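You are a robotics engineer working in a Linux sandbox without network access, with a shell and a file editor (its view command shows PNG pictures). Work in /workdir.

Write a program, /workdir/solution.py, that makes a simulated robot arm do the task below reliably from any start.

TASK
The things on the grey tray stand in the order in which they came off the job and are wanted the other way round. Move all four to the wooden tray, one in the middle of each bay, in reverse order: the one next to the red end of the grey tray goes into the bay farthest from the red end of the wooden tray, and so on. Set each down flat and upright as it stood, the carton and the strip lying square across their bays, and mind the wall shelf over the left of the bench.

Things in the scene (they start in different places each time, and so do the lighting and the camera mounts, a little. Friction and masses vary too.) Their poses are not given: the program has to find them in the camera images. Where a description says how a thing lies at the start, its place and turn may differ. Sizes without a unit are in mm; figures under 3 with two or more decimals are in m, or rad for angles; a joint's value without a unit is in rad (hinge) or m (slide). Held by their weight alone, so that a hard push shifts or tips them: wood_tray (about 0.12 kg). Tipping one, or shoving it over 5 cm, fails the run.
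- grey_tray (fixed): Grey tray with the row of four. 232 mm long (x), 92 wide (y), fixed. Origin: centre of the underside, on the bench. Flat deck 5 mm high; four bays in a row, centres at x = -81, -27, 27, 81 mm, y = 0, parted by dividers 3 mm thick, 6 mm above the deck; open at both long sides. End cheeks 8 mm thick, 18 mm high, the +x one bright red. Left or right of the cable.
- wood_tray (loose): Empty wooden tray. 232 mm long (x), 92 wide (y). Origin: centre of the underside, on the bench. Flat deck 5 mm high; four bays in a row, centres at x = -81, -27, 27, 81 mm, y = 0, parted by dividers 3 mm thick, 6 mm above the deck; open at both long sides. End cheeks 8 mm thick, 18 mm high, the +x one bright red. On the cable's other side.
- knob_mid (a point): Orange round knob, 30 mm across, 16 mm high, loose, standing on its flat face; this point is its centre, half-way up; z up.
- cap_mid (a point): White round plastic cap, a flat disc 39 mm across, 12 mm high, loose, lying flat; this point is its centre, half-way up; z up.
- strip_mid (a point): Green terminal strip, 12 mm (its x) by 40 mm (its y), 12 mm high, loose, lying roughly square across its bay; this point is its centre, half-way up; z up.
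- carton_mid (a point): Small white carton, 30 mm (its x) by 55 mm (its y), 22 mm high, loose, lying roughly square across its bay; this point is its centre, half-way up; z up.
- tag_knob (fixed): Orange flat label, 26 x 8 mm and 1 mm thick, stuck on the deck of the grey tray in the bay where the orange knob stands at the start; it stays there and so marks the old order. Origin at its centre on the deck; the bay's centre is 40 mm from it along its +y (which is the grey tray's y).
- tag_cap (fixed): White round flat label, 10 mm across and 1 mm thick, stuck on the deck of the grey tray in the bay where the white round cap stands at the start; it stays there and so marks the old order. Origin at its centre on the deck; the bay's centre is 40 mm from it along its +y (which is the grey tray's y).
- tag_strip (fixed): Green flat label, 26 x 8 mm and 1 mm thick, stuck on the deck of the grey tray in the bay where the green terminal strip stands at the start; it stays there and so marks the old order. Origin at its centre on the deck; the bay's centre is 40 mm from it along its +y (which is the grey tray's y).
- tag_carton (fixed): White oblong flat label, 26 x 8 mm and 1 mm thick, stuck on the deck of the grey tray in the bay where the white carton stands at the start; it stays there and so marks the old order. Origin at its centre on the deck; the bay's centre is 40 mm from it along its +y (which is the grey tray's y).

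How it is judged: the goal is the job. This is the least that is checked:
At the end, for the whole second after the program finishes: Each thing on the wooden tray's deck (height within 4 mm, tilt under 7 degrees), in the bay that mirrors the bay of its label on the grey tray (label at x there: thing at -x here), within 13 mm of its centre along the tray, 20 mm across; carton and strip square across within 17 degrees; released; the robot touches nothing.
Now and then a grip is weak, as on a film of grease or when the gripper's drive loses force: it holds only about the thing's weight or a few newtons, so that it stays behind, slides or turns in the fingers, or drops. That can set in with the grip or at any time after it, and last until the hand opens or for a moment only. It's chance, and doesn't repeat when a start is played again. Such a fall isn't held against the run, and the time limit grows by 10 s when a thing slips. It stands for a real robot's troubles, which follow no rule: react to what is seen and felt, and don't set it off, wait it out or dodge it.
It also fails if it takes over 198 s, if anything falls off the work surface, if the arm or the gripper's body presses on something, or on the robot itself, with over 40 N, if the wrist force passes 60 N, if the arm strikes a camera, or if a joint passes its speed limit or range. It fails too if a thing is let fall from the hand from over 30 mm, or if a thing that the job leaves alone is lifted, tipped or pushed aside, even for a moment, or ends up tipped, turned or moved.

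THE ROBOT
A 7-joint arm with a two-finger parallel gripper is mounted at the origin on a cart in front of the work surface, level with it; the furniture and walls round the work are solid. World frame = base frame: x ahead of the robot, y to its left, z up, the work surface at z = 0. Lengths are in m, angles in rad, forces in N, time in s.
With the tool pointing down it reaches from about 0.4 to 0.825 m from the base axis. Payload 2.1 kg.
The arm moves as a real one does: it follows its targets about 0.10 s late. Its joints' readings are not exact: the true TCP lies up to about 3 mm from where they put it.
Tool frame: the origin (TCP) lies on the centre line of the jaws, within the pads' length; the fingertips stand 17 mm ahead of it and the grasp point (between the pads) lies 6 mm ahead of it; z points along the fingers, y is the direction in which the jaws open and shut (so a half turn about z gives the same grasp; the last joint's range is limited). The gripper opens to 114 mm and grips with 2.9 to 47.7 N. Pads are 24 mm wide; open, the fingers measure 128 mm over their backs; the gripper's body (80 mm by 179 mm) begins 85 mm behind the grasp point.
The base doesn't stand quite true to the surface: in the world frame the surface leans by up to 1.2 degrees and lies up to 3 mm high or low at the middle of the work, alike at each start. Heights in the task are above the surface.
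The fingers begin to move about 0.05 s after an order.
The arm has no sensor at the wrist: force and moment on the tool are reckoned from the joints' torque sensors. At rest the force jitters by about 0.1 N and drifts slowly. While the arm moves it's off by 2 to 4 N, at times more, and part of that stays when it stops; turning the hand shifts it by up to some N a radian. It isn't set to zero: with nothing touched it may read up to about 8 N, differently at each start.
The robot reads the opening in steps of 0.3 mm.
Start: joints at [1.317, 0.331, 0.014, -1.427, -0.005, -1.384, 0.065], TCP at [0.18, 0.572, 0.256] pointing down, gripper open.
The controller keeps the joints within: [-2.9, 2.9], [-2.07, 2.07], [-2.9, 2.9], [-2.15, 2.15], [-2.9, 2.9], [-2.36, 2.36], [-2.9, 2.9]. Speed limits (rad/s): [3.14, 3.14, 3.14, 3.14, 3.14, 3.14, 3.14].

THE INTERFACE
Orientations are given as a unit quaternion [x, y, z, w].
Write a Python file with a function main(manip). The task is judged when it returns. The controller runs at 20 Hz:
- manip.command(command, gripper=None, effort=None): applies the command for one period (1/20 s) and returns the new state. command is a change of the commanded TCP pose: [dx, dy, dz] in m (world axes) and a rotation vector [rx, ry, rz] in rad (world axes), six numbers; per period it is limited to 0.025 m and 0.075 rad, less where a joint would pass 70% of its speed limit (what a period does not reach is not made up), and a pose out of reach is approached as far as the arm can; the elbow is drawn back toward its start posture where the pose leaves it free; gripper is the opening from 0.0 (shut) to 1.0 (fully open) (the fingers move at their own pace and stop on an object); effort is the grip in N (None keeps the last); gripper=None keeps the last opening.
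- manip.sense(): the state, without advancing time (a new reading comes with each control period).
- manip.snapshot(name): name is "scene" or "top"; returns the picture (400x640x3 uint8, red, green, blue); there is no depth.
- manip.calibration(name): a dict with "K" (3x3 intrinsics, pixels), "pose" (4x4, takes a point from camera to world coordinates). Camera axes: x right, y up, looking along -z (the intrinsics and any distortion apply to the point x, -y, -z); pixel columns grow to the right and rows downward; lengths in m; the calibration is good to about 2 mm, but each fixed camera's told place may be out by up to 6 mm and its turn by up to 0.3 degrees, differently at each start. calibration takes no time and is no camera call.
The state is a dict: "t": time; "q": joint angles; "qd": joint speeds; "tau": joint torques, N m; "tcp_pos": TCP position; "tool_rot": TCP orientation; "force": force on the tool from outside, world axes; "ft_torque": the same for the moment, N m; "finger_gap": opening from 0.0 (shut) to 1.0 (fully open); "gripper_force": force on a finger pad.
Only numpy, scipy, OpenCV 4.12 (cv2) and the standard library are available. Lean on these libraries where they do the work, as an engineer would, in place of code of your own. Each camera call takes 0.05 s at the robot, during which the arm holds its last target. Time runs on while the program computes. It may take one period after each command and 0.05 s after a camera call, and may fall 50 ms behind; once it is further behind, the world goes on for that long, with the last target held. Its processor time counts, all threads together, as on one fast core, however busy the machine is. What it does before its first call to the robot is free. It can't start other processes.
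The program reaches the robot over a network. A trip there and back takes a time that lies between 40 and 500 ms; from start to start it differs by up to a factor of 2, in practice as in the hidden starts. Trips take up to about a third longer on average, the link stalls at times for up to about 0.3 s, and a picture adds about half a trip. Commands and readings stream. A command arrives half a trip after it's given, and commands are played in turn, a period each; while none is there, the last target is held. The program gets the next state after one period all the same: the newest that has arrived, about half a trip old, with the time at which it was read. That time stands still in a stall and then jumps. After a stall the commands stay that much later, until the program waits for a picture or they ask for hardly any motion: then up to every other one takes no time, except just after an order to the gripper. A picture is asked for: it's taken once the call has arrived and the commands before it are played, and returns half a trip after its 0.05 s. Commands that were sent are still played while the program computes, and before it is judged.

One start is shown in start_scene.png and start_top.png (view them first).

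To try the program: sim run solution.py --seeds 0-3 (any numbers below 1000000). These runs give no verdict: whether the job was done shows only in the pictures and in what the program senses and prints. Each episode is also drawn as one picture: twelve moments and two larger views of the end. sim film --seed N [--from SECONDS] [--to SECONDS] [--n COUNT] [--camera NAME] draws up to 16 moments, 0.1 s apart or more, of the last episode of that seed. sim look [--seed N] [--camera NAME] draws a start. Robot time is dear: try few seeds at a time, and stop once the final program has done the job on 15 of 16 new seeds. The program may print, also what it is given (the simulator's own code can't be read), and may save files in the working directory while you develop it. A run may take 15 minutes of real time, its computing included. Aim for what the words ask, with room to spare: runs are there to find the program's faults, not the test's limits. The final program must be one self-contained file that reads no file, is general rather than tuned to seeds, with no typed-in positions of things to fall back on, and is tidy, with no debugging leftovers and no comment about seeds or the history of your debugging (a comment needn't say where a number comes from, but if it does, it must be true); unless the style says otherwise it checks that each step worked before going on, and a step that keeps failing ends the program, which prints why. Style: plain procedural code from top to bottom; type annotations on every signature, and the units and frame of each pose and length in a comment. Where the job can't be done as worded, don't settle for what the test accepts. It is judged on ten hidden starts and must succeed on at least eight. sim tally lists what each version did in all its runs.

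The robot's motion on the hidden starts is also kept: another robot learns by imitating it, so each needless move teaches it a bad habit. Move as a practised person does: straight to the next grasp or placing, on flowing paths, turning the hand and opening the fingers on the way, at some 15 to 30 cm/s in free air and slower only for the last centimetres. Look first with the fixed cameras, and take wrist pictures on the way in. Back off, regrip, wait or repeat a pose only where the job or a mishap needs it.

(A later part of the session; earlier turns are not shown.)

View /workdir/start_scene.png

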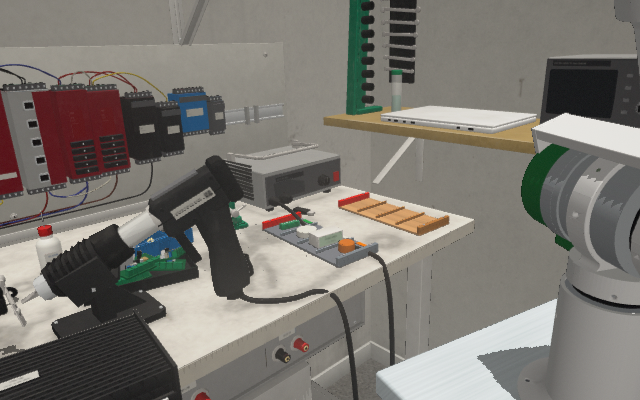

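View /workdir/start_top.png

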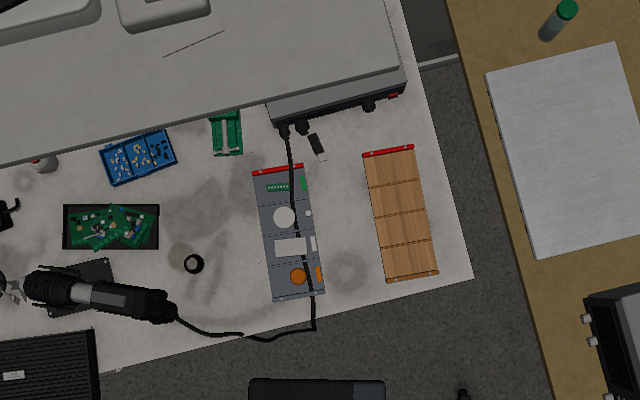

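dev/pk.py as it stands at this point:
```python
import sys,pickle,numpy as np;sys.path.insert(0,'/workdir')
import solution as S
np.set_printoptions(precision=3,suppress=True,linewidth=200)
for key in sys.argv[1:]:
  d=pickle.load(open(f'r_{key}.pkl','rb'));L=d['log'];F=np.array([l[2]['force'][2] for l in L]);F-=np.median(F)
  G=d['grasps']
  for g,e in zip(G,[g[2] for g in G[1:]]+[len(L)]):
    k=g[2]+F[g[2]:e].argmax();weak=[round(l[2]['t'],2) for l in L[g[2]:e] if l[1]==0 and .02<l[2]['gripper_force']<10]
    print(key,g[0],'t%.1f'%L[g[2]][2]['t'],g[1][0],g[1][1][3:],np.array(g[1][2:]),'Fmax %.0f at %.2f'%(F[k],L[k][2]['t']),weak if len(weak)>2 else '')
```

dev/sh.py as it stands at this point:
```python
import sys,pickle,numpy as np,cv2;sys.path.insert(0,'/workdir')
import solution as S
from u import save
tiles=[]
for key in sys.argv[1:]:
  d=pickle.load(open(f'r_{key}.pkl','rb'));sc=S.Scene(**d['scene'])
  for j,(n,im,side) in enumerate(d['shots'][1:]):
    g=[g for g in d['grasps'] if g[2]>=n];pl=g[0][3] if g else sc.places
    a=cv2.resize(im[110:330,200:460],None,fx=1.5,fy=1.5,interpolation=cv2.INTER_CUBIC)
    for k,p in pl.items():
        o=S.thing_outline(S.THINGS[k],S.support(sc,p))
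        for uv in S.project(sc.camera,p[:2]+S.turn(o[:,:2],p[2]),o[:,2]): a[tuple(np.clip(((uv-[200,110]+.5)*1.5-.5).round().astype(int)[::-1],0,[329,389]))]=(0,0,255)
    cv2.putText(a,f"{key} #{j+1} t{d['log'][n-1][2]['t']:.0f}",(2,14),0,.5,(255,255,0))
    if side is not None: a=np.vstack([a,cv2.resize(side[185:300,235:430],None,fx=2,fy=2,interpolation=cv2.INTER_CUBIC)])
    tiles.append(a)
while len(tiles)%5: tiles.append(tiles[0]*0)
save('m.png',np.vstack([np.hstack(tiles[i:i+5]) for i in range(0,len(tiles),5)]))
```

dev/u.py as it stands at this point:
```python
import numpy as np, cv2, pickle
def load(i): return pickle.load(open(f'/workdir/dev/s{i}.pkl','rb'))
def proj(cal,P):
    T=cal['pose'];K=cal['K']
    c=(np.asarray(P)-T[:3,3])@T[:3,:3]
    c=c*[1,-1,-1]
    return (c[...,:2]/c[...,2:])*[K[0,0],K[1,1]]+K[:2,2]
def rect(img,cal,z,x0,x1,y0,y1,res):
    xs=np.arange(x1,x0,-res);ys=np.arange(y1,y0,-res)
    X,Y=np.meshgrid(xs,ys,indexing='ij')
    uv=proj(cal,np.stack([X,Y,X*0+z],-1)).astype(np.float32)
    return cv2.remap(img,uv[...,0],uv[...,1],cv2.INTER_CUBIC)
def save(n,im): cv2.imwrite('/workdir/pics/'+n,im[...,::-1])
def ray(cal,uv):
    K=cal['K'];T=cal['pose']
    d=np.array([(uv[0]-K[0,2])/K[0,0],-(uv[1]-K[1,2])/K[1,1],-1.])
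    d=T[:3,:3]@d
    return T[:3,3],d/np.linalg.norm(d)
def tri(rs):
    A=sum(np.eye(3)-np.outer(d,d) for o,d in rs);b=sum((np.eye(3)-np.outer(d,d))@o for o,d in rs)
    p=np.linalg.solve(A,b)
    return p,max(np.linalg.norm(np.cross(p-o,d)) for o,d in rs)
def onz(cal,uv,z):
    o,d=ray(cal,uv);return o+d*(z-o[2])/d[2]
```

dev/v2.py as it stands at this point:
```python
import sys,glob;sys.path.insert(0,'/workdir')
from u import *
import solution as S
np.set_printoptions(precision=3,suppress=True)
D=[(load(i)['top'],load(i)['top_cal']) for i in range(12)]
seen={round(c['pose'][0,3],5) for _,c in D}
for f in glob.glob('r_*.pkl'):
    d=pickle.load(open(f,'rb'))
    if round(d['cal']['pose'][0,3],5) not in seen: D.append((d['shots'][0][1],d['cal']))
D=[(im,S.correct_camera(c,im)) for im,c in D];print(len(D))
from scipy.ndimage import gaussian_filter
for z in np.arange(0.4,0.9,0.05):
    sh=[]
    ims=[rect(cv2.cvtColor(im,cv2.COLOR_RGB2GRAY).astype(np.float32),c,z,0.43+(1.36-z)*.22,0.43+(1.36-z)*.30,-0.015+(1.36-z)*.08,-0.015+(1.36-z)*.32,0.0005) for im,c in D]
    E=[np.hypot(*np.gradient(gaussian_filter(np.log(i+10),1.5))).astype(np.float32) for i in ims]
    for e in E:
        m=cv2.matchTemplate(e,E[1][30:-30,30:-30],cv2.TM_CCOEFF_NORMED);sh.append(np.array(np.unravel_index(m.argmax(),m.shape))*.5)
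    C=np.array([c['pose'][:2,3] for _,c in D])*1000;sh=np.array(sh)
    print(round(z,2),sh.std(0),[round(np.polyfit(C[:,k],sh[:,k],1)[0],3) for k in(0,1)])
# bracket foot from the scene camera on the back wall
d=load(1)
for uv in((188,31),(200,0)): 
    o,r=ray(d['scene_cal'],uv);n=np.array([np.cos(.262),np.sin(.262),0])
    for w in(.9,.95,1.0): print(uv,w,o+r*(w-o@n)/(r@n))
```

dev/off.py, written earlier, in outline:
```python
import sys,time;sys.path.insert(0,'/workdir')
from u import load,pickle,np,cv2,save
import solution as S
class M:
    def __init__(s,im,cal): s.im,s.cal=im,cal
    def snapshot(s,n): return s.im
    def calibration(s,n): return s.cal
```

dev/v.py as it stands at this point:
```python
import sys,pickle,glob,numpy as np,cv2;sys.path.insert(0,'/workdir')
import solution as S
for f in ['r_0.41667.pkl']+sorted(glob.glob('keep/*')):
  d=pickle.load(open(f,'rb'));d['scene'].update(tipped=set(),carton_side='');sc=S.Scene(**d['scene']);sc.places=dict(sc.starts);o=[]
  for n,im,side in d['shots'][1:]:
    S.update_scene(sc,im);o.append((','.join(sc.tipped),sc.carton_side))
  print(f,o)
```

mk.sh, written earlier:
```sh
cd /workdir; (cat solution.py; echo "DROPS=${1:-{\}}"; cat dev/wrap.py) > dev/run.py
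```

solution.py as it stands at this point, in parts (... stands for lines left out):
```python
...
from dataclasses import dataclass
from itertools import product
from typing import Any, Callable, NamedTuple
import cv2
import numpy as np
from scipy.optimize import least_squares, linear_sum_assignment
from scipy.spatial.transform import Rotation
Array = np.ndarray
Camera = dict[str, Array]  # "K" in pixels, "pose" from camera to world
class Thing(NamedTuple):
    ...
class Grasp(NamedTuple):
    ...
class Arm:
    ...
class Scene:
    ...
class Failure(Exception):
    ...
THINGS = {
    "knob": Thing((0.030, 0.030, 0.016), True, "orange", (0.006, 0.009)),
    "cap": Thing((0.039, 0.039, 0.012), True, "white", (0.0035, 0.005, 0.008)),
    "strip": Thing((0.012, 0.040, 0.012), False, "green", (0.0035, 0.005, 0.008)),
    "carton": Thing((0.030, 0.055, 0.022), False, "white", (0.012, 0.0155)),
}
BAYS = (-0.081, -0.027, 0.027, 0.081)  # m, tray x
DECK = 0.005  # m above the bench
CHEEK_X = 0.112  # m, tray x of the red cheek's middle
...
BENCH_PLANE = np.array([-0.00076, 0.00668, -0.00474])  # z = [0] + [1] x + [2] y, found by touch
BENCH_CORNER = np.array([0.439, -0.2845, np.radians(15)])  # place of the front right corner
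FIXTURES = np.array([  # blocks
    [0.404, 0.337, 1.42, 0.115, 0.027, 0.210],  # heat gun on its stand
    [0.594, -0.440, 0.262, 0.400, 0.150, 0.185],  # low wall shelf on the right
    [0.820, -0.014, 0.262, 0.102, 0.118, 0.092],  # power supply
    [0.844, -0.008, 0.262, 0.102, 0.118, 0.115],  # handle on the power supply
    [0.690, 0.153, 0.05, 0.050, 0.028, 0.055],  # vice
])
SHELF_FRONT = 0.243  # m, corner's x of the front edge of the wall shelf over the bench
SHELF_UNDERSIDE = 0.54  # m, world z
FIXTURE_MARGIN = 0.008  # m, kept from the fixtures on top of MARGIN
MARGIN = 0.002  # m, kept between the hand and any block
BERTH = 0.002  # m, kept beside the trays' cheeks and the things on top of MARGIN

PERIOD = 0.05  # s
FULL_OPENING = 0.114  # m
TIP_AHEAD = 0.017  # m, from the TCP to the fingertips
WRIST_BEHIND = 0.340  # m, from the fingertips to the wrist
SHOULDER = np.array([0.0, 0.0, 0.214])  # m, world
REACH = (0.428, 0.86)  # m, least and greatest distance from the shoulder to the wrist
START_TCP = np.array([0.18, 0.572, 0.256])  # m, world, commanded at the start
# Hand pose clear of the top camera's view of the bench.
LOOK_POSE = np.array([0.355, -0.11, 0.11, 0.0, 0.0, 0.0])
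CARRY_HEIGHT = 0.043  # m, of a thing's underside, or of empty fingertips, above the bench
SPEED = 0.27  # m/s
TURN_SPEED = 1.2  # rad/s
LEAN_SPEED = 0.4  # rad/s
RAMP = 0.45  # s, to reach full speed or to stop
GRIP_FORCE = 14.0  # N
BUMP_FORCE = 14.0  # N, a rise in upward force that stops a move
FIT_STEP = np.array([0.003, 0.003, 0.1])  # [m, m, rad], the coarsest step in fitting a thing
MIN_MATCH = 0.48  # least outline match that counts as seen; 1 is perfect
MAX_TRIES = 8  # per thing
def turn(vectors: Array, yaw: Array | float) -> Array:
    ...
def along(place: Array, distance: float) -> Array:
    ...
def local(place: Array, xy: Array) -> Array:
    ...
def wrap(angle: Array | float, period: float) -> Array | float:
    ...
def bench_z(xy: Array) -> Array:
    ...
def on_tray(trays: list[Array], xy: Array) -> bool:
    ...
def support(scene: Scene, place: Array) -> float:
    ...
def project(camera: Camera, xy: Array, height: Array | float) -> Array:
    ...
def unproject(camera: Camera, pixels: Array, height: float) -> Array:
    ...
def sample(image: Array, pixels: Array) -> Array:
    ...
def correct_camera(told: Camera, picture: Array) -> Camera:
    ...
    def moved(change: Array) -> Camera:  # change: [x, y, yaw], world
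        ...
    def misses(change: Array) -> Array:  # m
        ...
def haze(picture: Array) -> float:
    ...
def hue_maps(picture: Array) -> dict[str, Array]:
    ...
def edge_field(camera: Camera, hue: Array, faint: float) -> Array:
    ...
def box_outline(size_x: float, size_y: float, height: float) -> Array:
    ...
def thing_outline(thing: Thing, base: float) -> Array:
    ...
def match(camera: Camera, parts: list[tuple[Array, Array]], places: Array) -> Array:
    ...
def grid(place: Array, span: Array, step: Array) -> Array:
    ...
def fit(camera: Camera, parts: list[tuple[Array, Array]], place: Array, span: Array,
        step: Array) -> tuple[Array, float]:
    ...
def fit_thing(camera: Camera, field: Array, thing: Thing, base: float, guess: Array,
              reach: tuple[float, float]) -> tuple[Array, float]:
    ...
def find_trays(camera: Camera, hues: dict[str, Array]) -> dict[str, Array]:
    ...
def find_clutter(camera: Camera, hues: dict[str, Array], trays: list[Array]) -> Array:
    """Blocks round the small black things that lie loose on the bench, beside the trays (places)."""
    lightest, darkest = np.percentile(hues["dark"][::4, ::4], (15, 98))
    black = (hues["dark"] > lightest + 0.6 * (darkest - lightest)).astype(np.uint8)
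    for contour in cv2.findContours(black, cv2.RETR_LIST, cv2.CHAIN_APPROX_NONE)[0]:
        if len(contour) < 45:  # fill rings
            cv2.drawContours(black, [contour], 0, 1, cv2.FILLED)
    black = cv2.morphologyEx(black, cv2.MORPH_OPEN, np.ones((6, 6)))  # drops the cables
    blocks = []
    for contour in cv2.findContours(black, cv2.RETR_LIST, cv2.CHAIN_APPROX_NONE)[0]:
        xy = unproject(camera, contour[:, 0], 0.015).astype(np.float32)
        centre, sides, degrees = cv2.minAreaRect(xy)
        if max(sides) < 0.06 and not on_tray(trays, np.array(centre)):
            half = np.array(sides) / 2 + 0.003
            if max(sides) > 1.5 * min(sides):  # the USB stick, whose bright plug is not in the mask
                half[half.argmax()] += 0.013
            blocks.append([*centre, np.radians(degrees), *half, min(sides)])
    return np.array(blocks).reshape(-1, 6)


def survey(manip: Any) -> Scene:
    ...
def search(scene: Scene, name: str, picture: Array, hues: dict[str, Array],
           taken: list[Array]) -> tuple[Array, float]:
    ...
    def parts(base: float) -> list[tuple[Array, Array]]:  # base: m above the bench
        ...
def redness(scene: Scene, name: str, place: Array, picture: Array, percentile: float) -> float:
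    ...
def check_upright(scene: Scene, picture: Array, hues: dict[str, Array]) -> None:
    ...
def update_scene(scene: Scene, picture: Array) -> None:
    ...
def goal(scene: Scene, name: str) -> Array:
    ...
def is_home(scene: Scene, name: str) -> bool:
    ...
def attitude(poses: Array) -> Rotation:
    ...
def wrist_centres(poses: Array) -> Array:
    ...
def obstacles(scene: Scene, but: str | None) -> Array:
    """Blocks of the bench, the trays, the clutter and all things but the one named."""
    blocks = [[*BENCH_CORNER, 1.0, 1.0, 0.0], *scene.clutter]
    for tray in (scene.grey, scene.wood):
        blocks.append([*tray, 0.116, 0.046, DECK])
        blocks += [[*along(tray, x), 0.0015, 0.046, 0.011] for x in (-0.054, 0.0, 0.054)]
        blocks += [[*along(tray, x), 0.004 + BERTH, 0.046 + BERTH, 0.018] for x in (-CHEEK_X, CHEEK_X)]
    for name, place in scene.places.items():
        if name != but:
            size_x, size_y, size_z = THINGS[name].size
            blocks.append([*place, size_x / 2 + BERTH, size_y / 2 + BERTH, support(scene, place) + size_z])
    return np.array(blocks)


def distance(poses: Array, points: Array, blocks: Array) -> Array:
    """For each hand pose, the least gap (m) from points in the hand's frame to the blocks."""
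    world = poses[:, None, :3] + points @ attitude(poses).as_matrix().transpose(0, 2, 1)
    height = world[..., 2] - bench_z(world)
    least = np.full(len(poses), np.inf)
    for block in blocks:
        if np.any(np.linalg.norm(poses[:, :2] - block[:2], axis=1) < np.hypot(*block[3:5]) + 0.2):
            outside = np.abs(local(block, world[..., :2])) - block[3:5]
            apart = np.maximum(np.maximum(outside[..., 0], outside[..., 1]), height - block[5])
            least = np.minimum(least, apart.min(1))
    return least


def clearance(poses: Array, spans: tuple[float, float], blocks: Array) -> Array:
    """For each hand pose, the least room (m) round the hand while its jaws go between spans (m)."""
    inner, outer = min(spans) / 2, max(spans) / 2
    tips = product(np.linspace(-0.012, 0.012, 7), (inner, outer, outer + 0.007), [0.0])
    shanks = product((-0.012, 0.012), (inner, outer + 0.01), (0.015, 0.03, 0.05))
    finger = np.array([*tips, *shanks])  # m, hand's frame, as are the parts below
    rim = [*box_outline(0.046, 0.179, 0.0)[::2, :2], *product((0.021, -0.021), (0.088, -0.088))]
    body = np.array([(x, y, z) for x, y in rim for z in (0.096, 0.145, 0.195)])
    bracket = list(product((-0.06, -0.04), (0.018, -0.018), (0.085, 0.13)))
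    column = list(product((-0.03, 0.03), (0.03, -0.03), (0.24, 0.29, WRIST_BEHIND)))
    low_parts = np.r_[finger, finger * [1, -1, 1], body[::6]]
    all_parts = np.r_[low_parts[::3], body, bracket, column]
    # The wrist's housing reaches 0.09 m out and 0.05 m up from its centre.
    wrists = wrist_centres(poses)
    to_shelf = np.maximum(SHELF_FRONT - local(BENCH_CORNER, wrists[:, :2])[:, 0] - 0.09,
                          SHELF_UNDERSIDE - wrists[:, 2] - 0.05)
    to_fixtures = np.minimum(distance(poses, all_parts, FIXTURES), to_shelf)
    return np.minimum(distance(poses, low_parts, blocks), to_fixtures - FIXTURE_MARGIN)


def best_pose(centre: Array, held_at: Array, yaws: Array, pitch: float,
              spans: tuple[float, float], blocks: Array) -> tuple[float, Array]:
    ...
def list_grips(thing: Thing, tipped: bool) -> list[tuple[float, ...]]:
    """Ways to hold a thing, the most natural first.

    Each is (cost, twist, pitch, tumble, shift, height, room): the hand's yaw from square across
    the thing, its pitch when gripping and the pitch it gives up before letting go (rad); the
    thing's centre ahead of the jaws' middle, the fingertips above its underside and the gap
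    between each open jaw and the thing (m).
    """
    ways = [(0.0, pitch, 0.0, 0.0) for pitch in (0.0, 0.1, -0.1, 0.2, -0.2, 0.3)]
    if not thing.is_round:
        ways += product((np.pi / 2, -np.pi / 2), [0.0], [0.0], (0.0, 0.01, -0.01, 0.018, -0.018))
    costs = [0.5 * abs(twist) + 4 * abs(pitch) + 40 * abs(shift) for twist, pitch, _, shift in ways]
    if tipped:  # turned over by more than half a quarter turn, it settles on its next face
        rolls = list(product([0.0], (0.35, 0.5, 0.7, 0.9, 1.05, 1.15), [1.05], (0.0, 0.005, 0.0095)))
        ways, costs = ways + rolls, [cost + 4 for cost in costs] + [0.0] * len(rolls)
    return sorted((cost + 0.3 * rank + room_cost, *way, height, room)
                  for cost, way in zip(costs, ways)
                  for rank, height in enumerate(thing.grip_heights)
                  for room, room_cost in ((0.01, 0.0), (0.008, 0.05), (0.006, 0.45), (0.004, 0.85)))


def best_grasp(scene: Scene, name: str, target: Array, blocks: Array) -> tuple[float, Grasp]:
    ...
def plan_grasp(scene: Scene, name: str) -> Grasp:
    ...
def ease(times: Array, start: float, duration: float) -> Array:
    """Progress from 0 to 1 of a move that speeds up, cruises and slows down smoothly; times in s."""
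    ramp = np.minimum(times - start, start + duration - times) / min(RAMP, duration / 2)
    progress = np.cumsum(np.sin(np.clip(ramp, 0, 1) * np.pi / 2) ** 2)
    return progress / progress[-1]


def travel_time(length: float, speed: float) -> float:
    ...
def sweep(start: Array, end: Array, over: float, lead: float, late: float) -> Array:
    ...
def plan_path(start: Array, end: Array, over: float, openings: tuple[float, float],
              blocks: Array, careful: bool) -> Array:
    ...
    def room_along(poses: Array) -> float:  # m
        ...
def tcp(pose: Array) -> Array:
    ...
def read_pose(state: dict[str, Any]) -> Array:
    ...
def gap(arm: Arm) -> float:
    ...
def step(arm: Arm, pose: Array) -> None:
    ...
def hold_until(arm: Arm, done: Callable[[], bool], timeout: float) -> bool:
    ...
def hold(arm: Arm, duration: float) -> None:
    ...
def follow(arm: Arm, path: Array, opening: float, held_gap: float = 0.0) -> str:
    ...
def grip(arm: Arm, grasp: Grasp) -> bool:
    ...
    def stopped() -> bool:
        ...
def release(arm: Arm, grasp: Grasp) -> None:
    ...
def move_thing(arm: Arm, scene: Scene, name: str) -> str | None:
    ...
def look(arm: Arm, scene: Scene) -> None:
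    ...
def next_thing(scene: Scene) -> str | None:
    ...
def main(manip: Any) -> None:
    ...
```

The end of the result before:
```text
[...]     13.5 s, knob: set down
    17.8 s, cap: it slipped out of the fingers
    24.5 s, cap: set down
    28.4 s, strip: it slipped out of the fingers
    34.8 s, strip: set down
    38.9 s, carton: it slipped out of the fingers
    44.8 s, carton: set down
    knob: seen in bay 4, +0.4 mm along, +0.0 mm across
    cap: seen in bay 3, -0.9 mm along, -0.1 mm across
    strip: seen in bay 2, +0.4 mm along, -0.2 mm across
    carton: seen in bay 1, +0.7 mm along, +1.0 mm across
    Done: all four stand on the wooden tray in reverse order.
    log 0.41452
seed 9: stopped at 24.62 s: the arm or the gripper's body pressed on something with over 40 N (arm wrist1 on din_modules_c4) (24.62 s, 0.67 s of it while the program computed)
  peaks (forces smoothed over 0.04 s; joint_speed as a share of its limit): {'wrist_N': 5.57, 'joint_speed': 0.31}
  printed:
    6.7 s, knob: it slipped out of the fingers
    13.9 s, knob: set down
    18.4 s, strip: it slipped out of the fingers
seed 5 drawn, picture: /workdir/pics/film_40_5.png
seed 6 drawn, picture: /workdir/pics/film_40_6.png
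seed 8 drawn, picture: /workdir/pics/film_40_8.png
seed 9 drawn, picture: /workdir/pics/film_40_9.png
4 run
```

```bash
cd /workdir/dev; python3 pk.py 0.41323 2>&1 | tail -3; ls -la --time-style=full-iso r_0.41323.pkl r_0.41452.pkl; python3 sh.py 0.41561 0.42339 0.41452
```

View /workdir/pics/film_40_9.png

```text
0.41323 cap t79.4 [0.348 0.081 0.009 0.276 0.2   0.   ] [-0.128  0.2    0.1  ] [0.039 0.055 0.008] Fmax 3 at 81.23 
0.41323 cap t85.1 [0.348 0.081 0.009 0.276 0.2   0.   ] [-0.128  0.2    0.1  ] [0.039 0.055 0.008] Fmax 3 at 86.12 
0.41323 cap t90.9 [0.348 0.081 0.009 0.276 0.2   0.   ] [-0.126  0.2    0.1  ] [0.039 0.051 0.008] Fmax 2 at 92.38 
-rw-r--r-- 1 agent agent 23295899 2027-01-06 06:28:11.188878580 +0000 r_0.41323.pkl
-rw-r--r-- 1 agent agent 10508946 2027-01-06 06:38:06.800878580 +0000 r_0.41452.pkl
```

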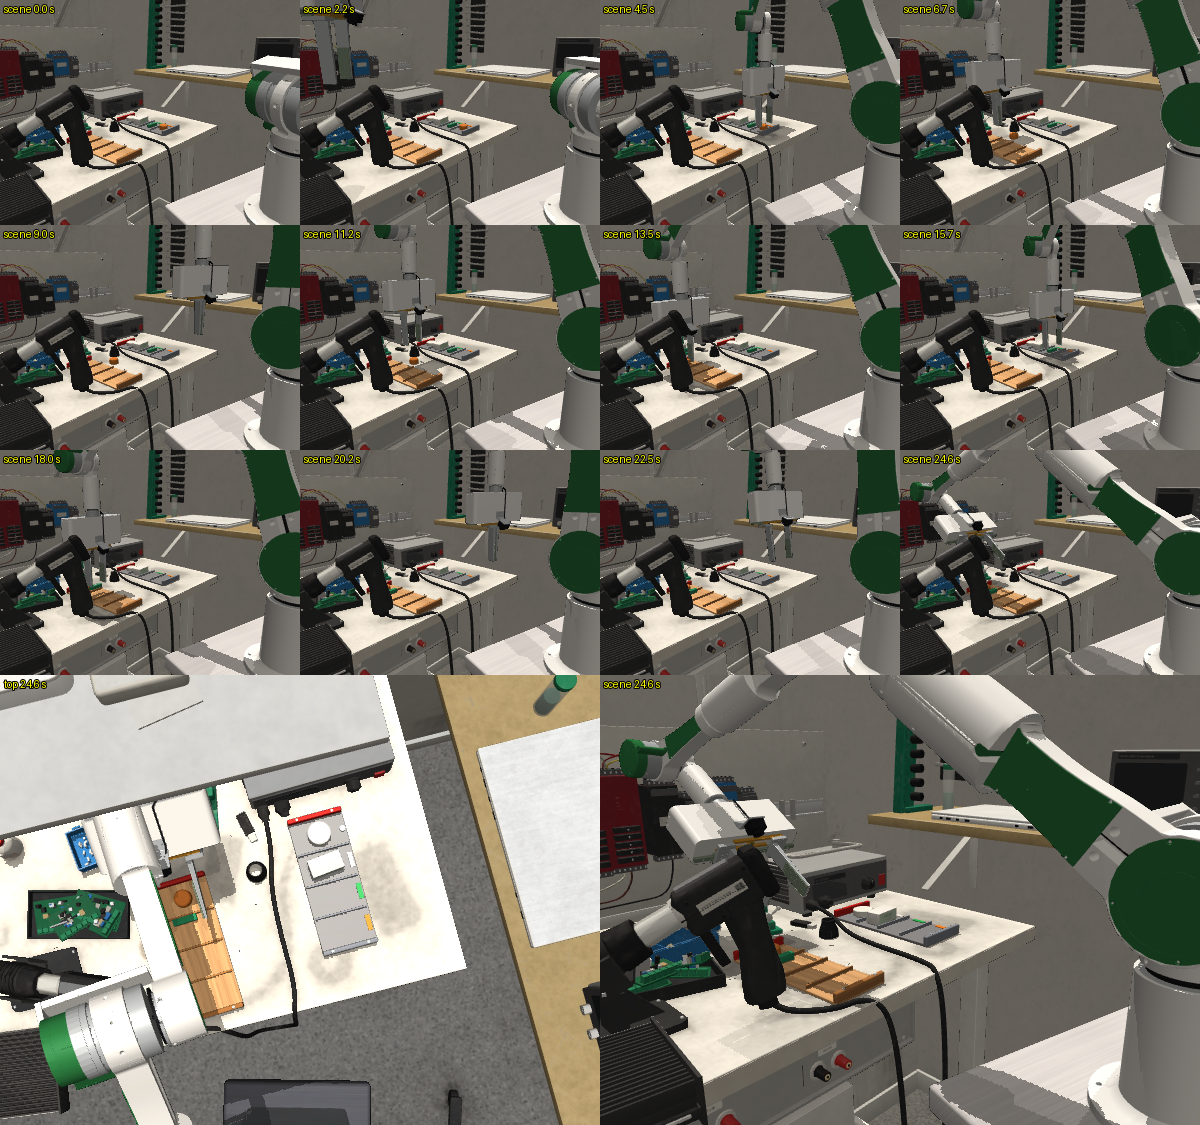

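```bash
cd /workdir/dev; cat > v2.py <<'E'
import sys,glob;sys.path.insert(0,'/workdir')
from u import *
import solution as S
np.set_printoptions(precision=3,suppress=True)
d=load(1);c=d['scene_cal'];n=np.array([np.cos(.262),np.sin(.262),0]);m=np.array([-n[1],n[0],0])
px=lambda x,y:(np.array([x,y-1000])+.5)/2.5-.5
for p in((10,1590),(350,1510)): w=onz(c,px(*p),0.003);print('back edge',w@n,w@m)
for name,p in(('red top front L',(85,1182)),('red top front R',(305,1187)),('red bottom R',(328,1395)),('blue top R',(527,1207)),('last R',(575,1215)),('black bot',(410,1365)),('far L',(0,1180))):
    o,r=ray(c,px(*p))
    print(name,[np.array([w,(P:=o+r*(w-o@n)/(r@n))@m,P[2]]) for w in(.8,.85,.9)])
for name,p,z in(('pcb',(125,498),.02),('pcb',(370,492),.02),('pcb',(372,602),.02),('bin',(248,450),.025),('bin',(410,385),.025),('bin',(215,365),.025)): print(name,onz(d['top_cal'],(np.array(p)+.5)/2.5-.5,z))
sc=S.Scene(**dict(pickle.load(open('keep/r_0.41323.pkl','rb'))['scene'],tipped={'strip'},carton_side=''));sc.places=dict(sc.starts);sc.places['knob']=S.goal(sc,'knob');sc.places['strip']=S.goal(sc,'strip')+[0.015,0.015,0]
g=S.plan_grasp(sc,'strip');w=S.wrist_centres(g.pick[None])[0];print(g,w,w@n,w@m)
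E
python3 v2.py; cd ..; sim film --seed 9 --from 24.4 --to 24.7 --n 2
```

View /workdir/pics/m.png

```text
back edge 0.8772443144479473 0.32625203318935697
back edge 0.8893051368460949 0.07741410668206056
red top front L [array([0.8  , 0.25 , 0.282]), array([0.85 , 0.239, 0.28 ]), array([0.9  , 0.227, 0.278])]
red top front R [array([0.8  , 0.113, 0.274]), array([0.85 , 0.094, 0.272]), array([0.9  , 0.075, 0.269])]
red bottom R [array([0.8  , 0.116, 0.123]), array([0.85 , 0.098, 0.113]), array([0.9  , 0.079, 0.102])]
blue top R [array([ 0.8  , -0.063,  0.252]), array([ 0.85 , -0.092,  0.248]), array([ 0.9  , -0.12 ,  0.245])]
last R [array([ 0.8  , -0.108,  0.243]), array([ 0.85 , -0.139,  0.239]), array([ 0.9  , -0.17 ,  0.235])]
black bot [array([0.8  , 0.05 , 0.137]), array([0.85 , 0.028, 0.127]), array([0.9  , 0.006, 0.117])]
far L [array([0.8  , 0.295, 0.285]), array([0.85 , 0.286, 0.283]), array([0.9  , 0.278, 0.281])]
pcb [0.552 0.439 0.02 ]
pcb [0.553 0.272 0.02 ]
pcb [0.478 0.271 0.02 ]
bin [0.583 0.354 0.025]
bin [0.626 0.243 0.025]
bin [0.642 0.376 0.025]
Grasp(pick=array([0.504, 0.178, 0.021, 0.31 , 1.05 , 0.   ]), put=array([0.489, 0.163, 0.016, 0.31 , 0.   , 0.   ]), width=0.04, opening=0.06, height=0.005, target=array([0.494, 0.165, 0.31 ])) [0.785 0.268 0.19 ] 0.8277575112528917 0.055909533451321804
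picture: /workdir/pics/part_2_9.png
```

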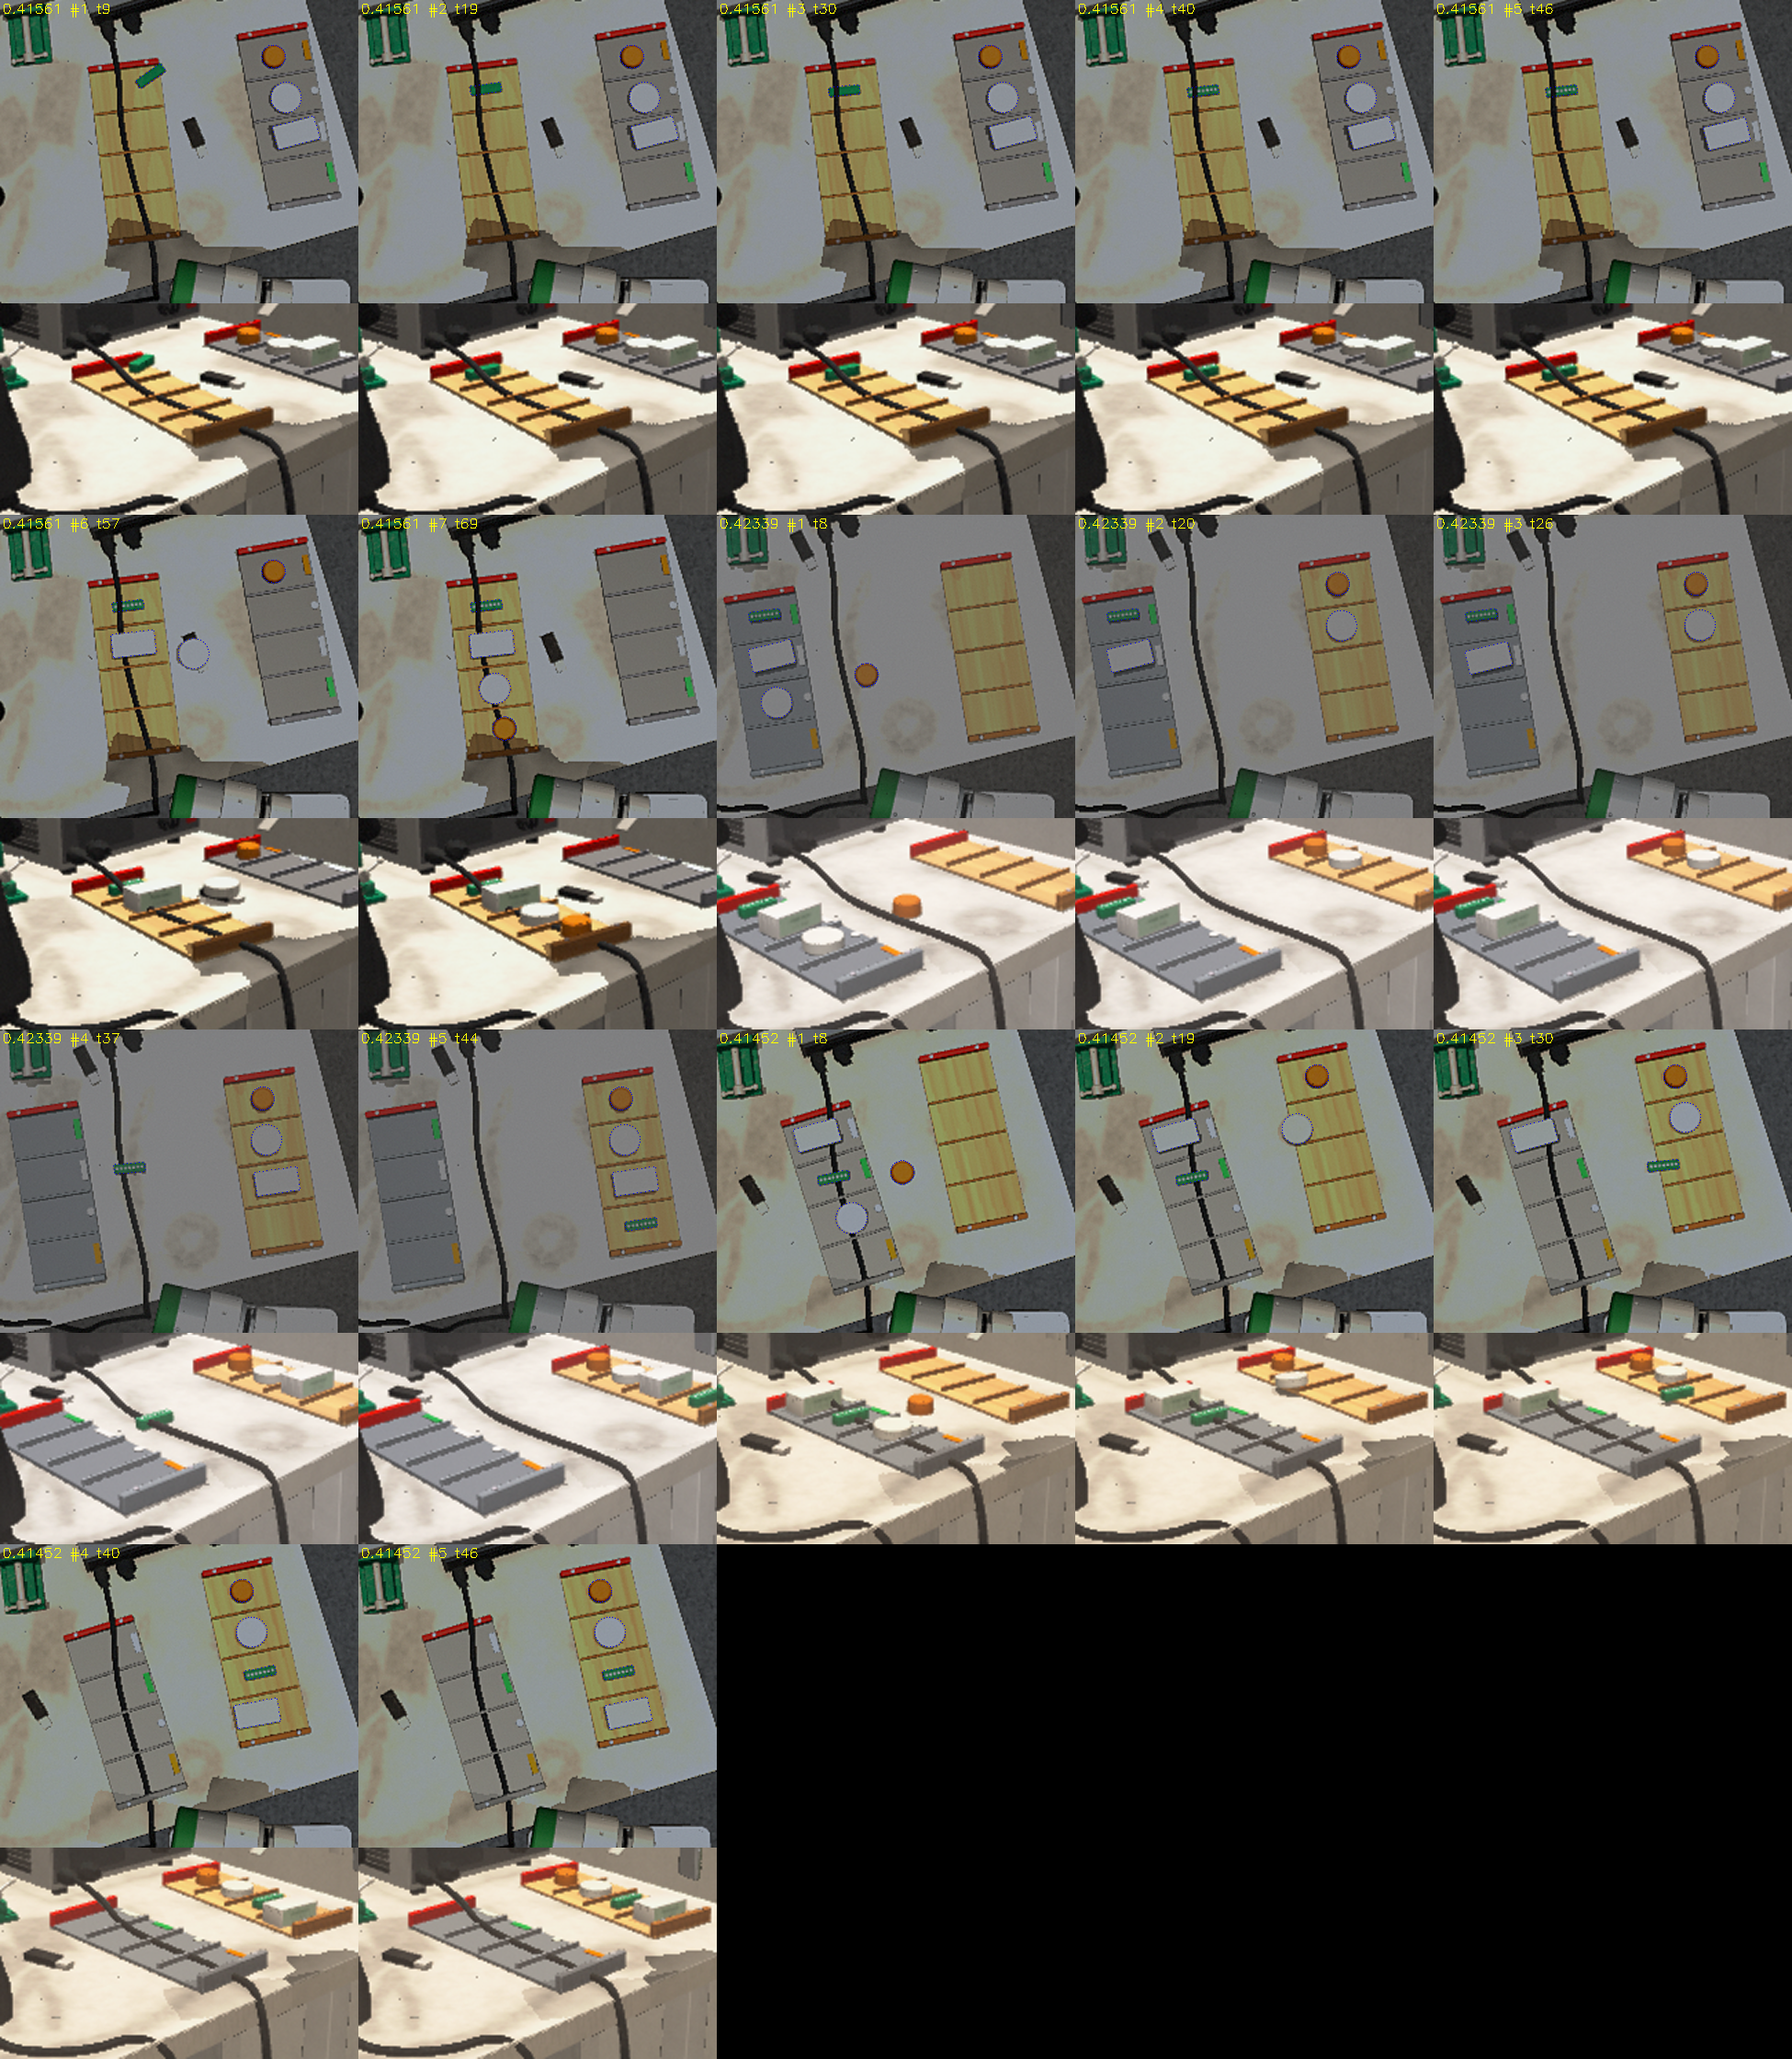

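```bash
cd /workdir; python3 - <<'E'
s=open('solution.py').read()
def rep(a,b):
    global s
    assert s.count(a)==1,a
    s=s.replace(a,b)
rep("0.055],  # vice\n","""0.055],  # vice
    [0.779, 0.571, 0.262, 0.100, 0.500, 0.540],  # modules on the back wall
    [0.515, 0.355, 0.0, 0.038, 0.085, 0.030],  # box of circuit boards
    [0.634, 0.310, 0.37, 0.032, 0.060, 0.030],  # blue bin
""")
rep("REACH = (0.428, 0.86)","REACH = (0.428, 0.82)")
rep('''    for block in blocks:
        if np.any(np.linalg.norm(poses[:, :2] - block[:2], axis=1) < np.hypot(*block[3:5]) + 0.2):
''','''    low, high = world[..., :2].min((0, 1)), world[..., :2].max((0, 1))
    for block in blocks:
        if np.linalg.norm(block[:2] - np.clip(block[:2], low, high)) < np.hypot(*block[3:5]) + 0.02:
''')
rep('''    column = list(product((-0.03, 0.03), (0.03, -0.03), (0.24, 0.29, WRIST_BEHIND)))
''','''    column = list(product((-0.03, 0.03), (0.03, -0.03), (0.24, 0.29)))
    motor = list(product((-0.04, 0.04), (-0.04, 0.03, 0.11), (0.31, 0.37)))
''')
rep("bracket, column]","bracket, column, motor]")
rep("small black things that lie loose on the bench, beside the trays (places).","small black things that lie loose beside the trays (places).")
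rep('''        blocks += [[*along(tray, x), 0.004 + BERTH, 0.046 + BERTH, 0.018] for x in (-CHEEK_X, CHEEK_X)]''','''        blocks += [[*along(tray, x), 0.004 + BERTH, 0.046 + BERTH, 0.018]
                   for x in (-CHEEK_X, CHEEK_X)]''')
rep('''size_y / 2 + BERTH, support(scene, place) + size_z])''','''size_y / 2 + BERTH,
                           support(scene, place) + size_z])''')
rep('''        rolls = list(product([0.0], (0.35, 0.5, 0.7, 0.9, 1.05, 1.15), [1.05], (0.0, 0.005, 0.0095)))
        ways, costs = ways + rolls, [cost + 4 for cost in costs] + [0.0] * len(rolls)''','''        pitches = (0.35, 0.5, 0.6, 0.7, 0.8, 0.9, 1.05, 1.15)
        tumbles = list(product([0.0], pitches, [1.05], (0.0, 0.005, 0.0095)))
        ways, costs = ways + tumbles, [cost + 4 for cost in costs] + [0.0] * len(tumbles)''')
rep("Progress from 0 to 1 of a move that speeds up, cruises and slows down smoothly; times in s.","Progress from 0 to 1 of a move that speeds up, cruises and slows down; times in s.")
open('solution.py','w').write(s)
E
awk 'length>100{print FNR": "$0}' solution.py; cd dev; python3 off.py > o2.txt; diff <(sed 's/cpu.*T/T/;s/+.*//' o.txt) <(sed 's/cpu.*T/T/;s/+.*//' o2.txt); awk '/cpu/{print $4}' o2.txt | sort | tail -8 | xargs; cat > v.py <<'E'
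from off import *
for k,m in cases():
    if k in (0,1,4,5,9,121,150,154):
        sc=S.survey(m)
        for b in range(4):
            o=[n for n in sc.bays if sc.bays[n]==b][0];sc.bays[o],sc.bays['strip']=sc.bays['strip'],b
            for n in sc.places: sc.places[n]=S.goal(sc,n)
            sc.tipped={'strip'};out=[]
            try:
              for it in range(3):
                t0=time.process_time();g=S.plan_grasp(sc,'strip');bl=S.obstacles(sc,'strip')
                p=S.plan_path(S.LOOK_POSE,g.pick,.043,(0,g.opening),bl,True);p2=S.plan_path(g.pick,g.put,.043+g.height,(g.width,)*2,bl,False);p3=S.plan_path(g.put,S.LOOK_POSE,.043,(g.opening,)*2,bl,False)
                out.append(f"{'wood' if S.on_tray([sc.wood],g.target[:2]) else 'grey'} {g.pick[4]:.2f}>{g.put[4]:.2f} c{min(S.clearance(x,(g.opening,)*2,bl).min() for x in (p,p2,p3))*1000:.1f} {time.process_time()-t0:.1f}s");sc.places['strip']=g.target
            except S.Failure as e: out.append(str(e))
            print(k,b,' | '.join(out))
E
python3 v.py; cd ..; sh dev/mk.sh "{'tip':['strip']}"; sim run dev/run.py --seeds 9,4
```

```text
0.12 0.13 0.16 0.18 0.38 0.39 0.41 0.75
0 0 wood 0.80>-0.25 c2.1 0.1s | wood 0.80>-0.25 c2.1 0.1s | wood 0.80>-0.25 c2.1 0.1s
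0 1 wood 0.80>-0.25 c2.1 0.1s | wood 0.80>-0.25 c2.1 0.1s | wood 0.80>-0.25 c2.1 0.1s
0 2 wood 0.35>-0.70 c3.5 0.6s | wood 0.35>-0.70 c3.5 0.5s | wood 0.35>-0.70 c3.5 0.5s
0 3 wood 0.35>-0.70 c3.5 0.5s | wood 0.35>-0.70 c3.5 0.5s | wood 0.35>-0.70 c3.5 0.5s
1 0 grey 1.05>0.00 c3.3 2.0s | grey 0.35>-0.70 c1.8 2.0s | grey 0.35>-0.70 c1.8 2.0s
1 1 grey 0.80>-0.25 c2.1 1.8s | grey 0.50>-0.55 c2.7 1.8s | grey 0.50>-0.55 c2.7 1.8s
1 2 grey 0.60>-0.45 c3.4 1.9s | grey 0.80>-0.25 c2.1 1.4s | grey 0.80>-0.25 c2.1 1.4s
1 3 grey 0.00>0.00 c3.2 2.2s | wood 0.80>-0.25 c2.2 0.1s | grey 0.00>0.00 c3.2 2.3s
4 0 wood 0.90>-0.15 c2.3 0.1s | wood 0.90>-0.15 c2.3 0.1s | wood 0.90>-0.15 c2.3 0.1s
4 1 wood 0.80>-0.25 c2.2 0.1s | wood 0.80>-0.25 c2.2 0.1s | wood 0.80>-0.25 c2.2 0.1s
4 2 wood 0.60>-0.45 c3.4 0.5s | wood 0.60>-0.45 c3.4 0.5s | wood 0.60>-0.45 c3.4 0.5s
4 3 wood 0.60>-0.45 c2.4 1.0s | wood 0.60>-0.45 c2.4 1.0s | wood 0.60>-0.45 c2.4 1.0s
5 0 wood 1.05>0.00 c2.4 0.1s | wood 1.05>0.00 c2.4 0.1s | wood 1.05>0.00 c2.4 0.1s
5 1 wood 0.80>-0.25 c1.9 0.2s | wood 0.80>-0.25 c1.9 0.2s | wood 0.80>-0.25 c1.9 0.3s
5 2 grey 0.50>-0.55 c2.7 1.7s | wood 0.90>-0.15 c1.9 0.5s | grey 0.50>-0.55 c2.7 1.6s
5 3 grey 0.00>0.00 c3.2 2.0s | wood 0.80>-0.25 c2.2 0.1s | grey 0.00>0.00 c3.2 1.9s
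9 0 there is no clear path for the hand
9 1 grey 0.80>-0.25 c2.1 1.6s | grey 0.50>-0.55 c2.7 1.7s | grey 0.50>-0.55 c2.7 1.7s
9 2 grey 0.60>-0.45 c3.4 1.9s | grey 0.60>-0.45 c3.4 1.9s | grey 0.60>-0.45 c3.4 2.0s
9 3 grey 0.00>0.00 c3.2 2.3s | wood 0.80>-0.25 c2.1 0.1s | grey 0.00>0.00 c3.2 2.2s
121 0 wood 0.80>-0.25 c2.2 0.1s | wood 0.80>-0.25 c2.2 0.1s | wood 0.80>-0.25 c2.2 0.1s
121 1 wood 0.50>-0.55 c2.2 0.5s | wood 0.50>-0.55 c2.2 0.5s | wood 0.50>-0.55 c2.2 0.5s
121 2 wood 0.35>-0.70 c2.7 0.8s | wood 0.35>-0.70 c2.7 0.8s | wood 0.35>-0.70 c2.7 0.8s
121 3 wood 0.35>-0.70 c1.8 0.9s | wood 0.35>-0.70 c1.8 1.0s | wood 0.35>-0.70 c1.8 0.9s
150 0 wood 0.90>-0.15 c2.3 0.1s | wood 0.90>-0.15 c2.3 0.1s | wood 0.90>-0.15 c2.3 0.1s
150 1 wood 0.80>-0.25 c2.2 0.1s | wood 0.80>-0.25 c2.2 0.1s | wood 0.80>-0.25 c2.2 0.1s
150 2 wood 0.60>-0.45 c3.5 0.6s | wood 0.60>-0.45 c3.5 0.6s | wood 0.60>-0.45 c3.5 0.6s
150 3 wood 0.35>-0.70 c2.7 1.2s | wood 0.35>-0.70 c2.7 1.2s | wood 0.35>-0.70 c2.7 1.2s
154 0 wood 0.80>-0.25 c2.1 0.1s | wood 0.80>-0.25 c2.1 0.1s | wood 0.80>-0.25 c2.1 0.1s
154 1 wood 0.80>-0.25 c2.1 0.1s | wood 0.80>-0.25 c2.1 0.1s | wood 0.80>-0.25 c2.1 0.1s
154 2 wood 0.35>-0.70 c3.5 0.5s | wood 0.35>-0.70 c3.5 0.5s | wood 0.35>-0.70 c3.5 0.5s
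154 3 wood 0.35>-0.70 c0.4 2.2s | wood 0.35>-0.70 c0.4 2.2s | wood 0.35>-0.70 c0.4 2.2s
seed 9: ran (72.23 s, 4.53 s of it while the program computed)
  peaks (forces smoothed over 0.04 s; joint_speed as a share of its limit): {'wrist_N': 4.66, 'joint_speed': 0.48}
  printed:
    7.8 s, knob: set down
    16.1 s, strip: it was not upright
    27.2 s, strip: it was not upright
    38.3 s, strip: it was not upright
    49.4 s, strip: it was not upright
    56.9 s, strip: set down
    62.4 s, carton: set down
    68.1 s, cap: set down
    knob: seen in bay 4, +1.4 mm along, -0.6 mm across
    cap: seen in bay 1, +1.8 mm along, -0.8 mm across
    strip: seen in bay 3, +0.6 mm along, -0.8 mm across
    carton: seen in bay 2, -0.5 mm along, -0.6 mm across
    Done: all four stand on the wooden tray in reverse order.
    log 0.41323
seed 4: ran (60.88 s, 1.27 s of it while the program computed)
  peaks (forces smoothed over 0.04 s; joint_speed as a share of its limit): {'wrist_N': 5.33, 'joint_speed': 0.23}
  printed:
    7.2 s, carton: set down
    14.6 s, strip: it was not upright
    24.7 s, strip: it was not upright
    35.0 s, strip: it was not upright
    45.2 s, strip: it was not upright
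    52.7 s, cap: set down
    57.5 s, knob: set down
    knob: seen in bay 1, -0.0 mm along, -0.7 mm across
    cap: seen in bay 2, +0.0 mm along, -0.4 mm across
    strip: seen in bay 3, -0.0 mm along, -0.4 mm across
    carton: seen in bay 4, -1.5 mm along, -0.7 mm across
    Done: all four stand on the wooden tray in reverse order.
    log 0.44134
seed 4 drawn, picture: /workdir/pics/film_42_4.png
seed 9 drawn, picture: /workdir/pics/film_42_9.png
2 run
```

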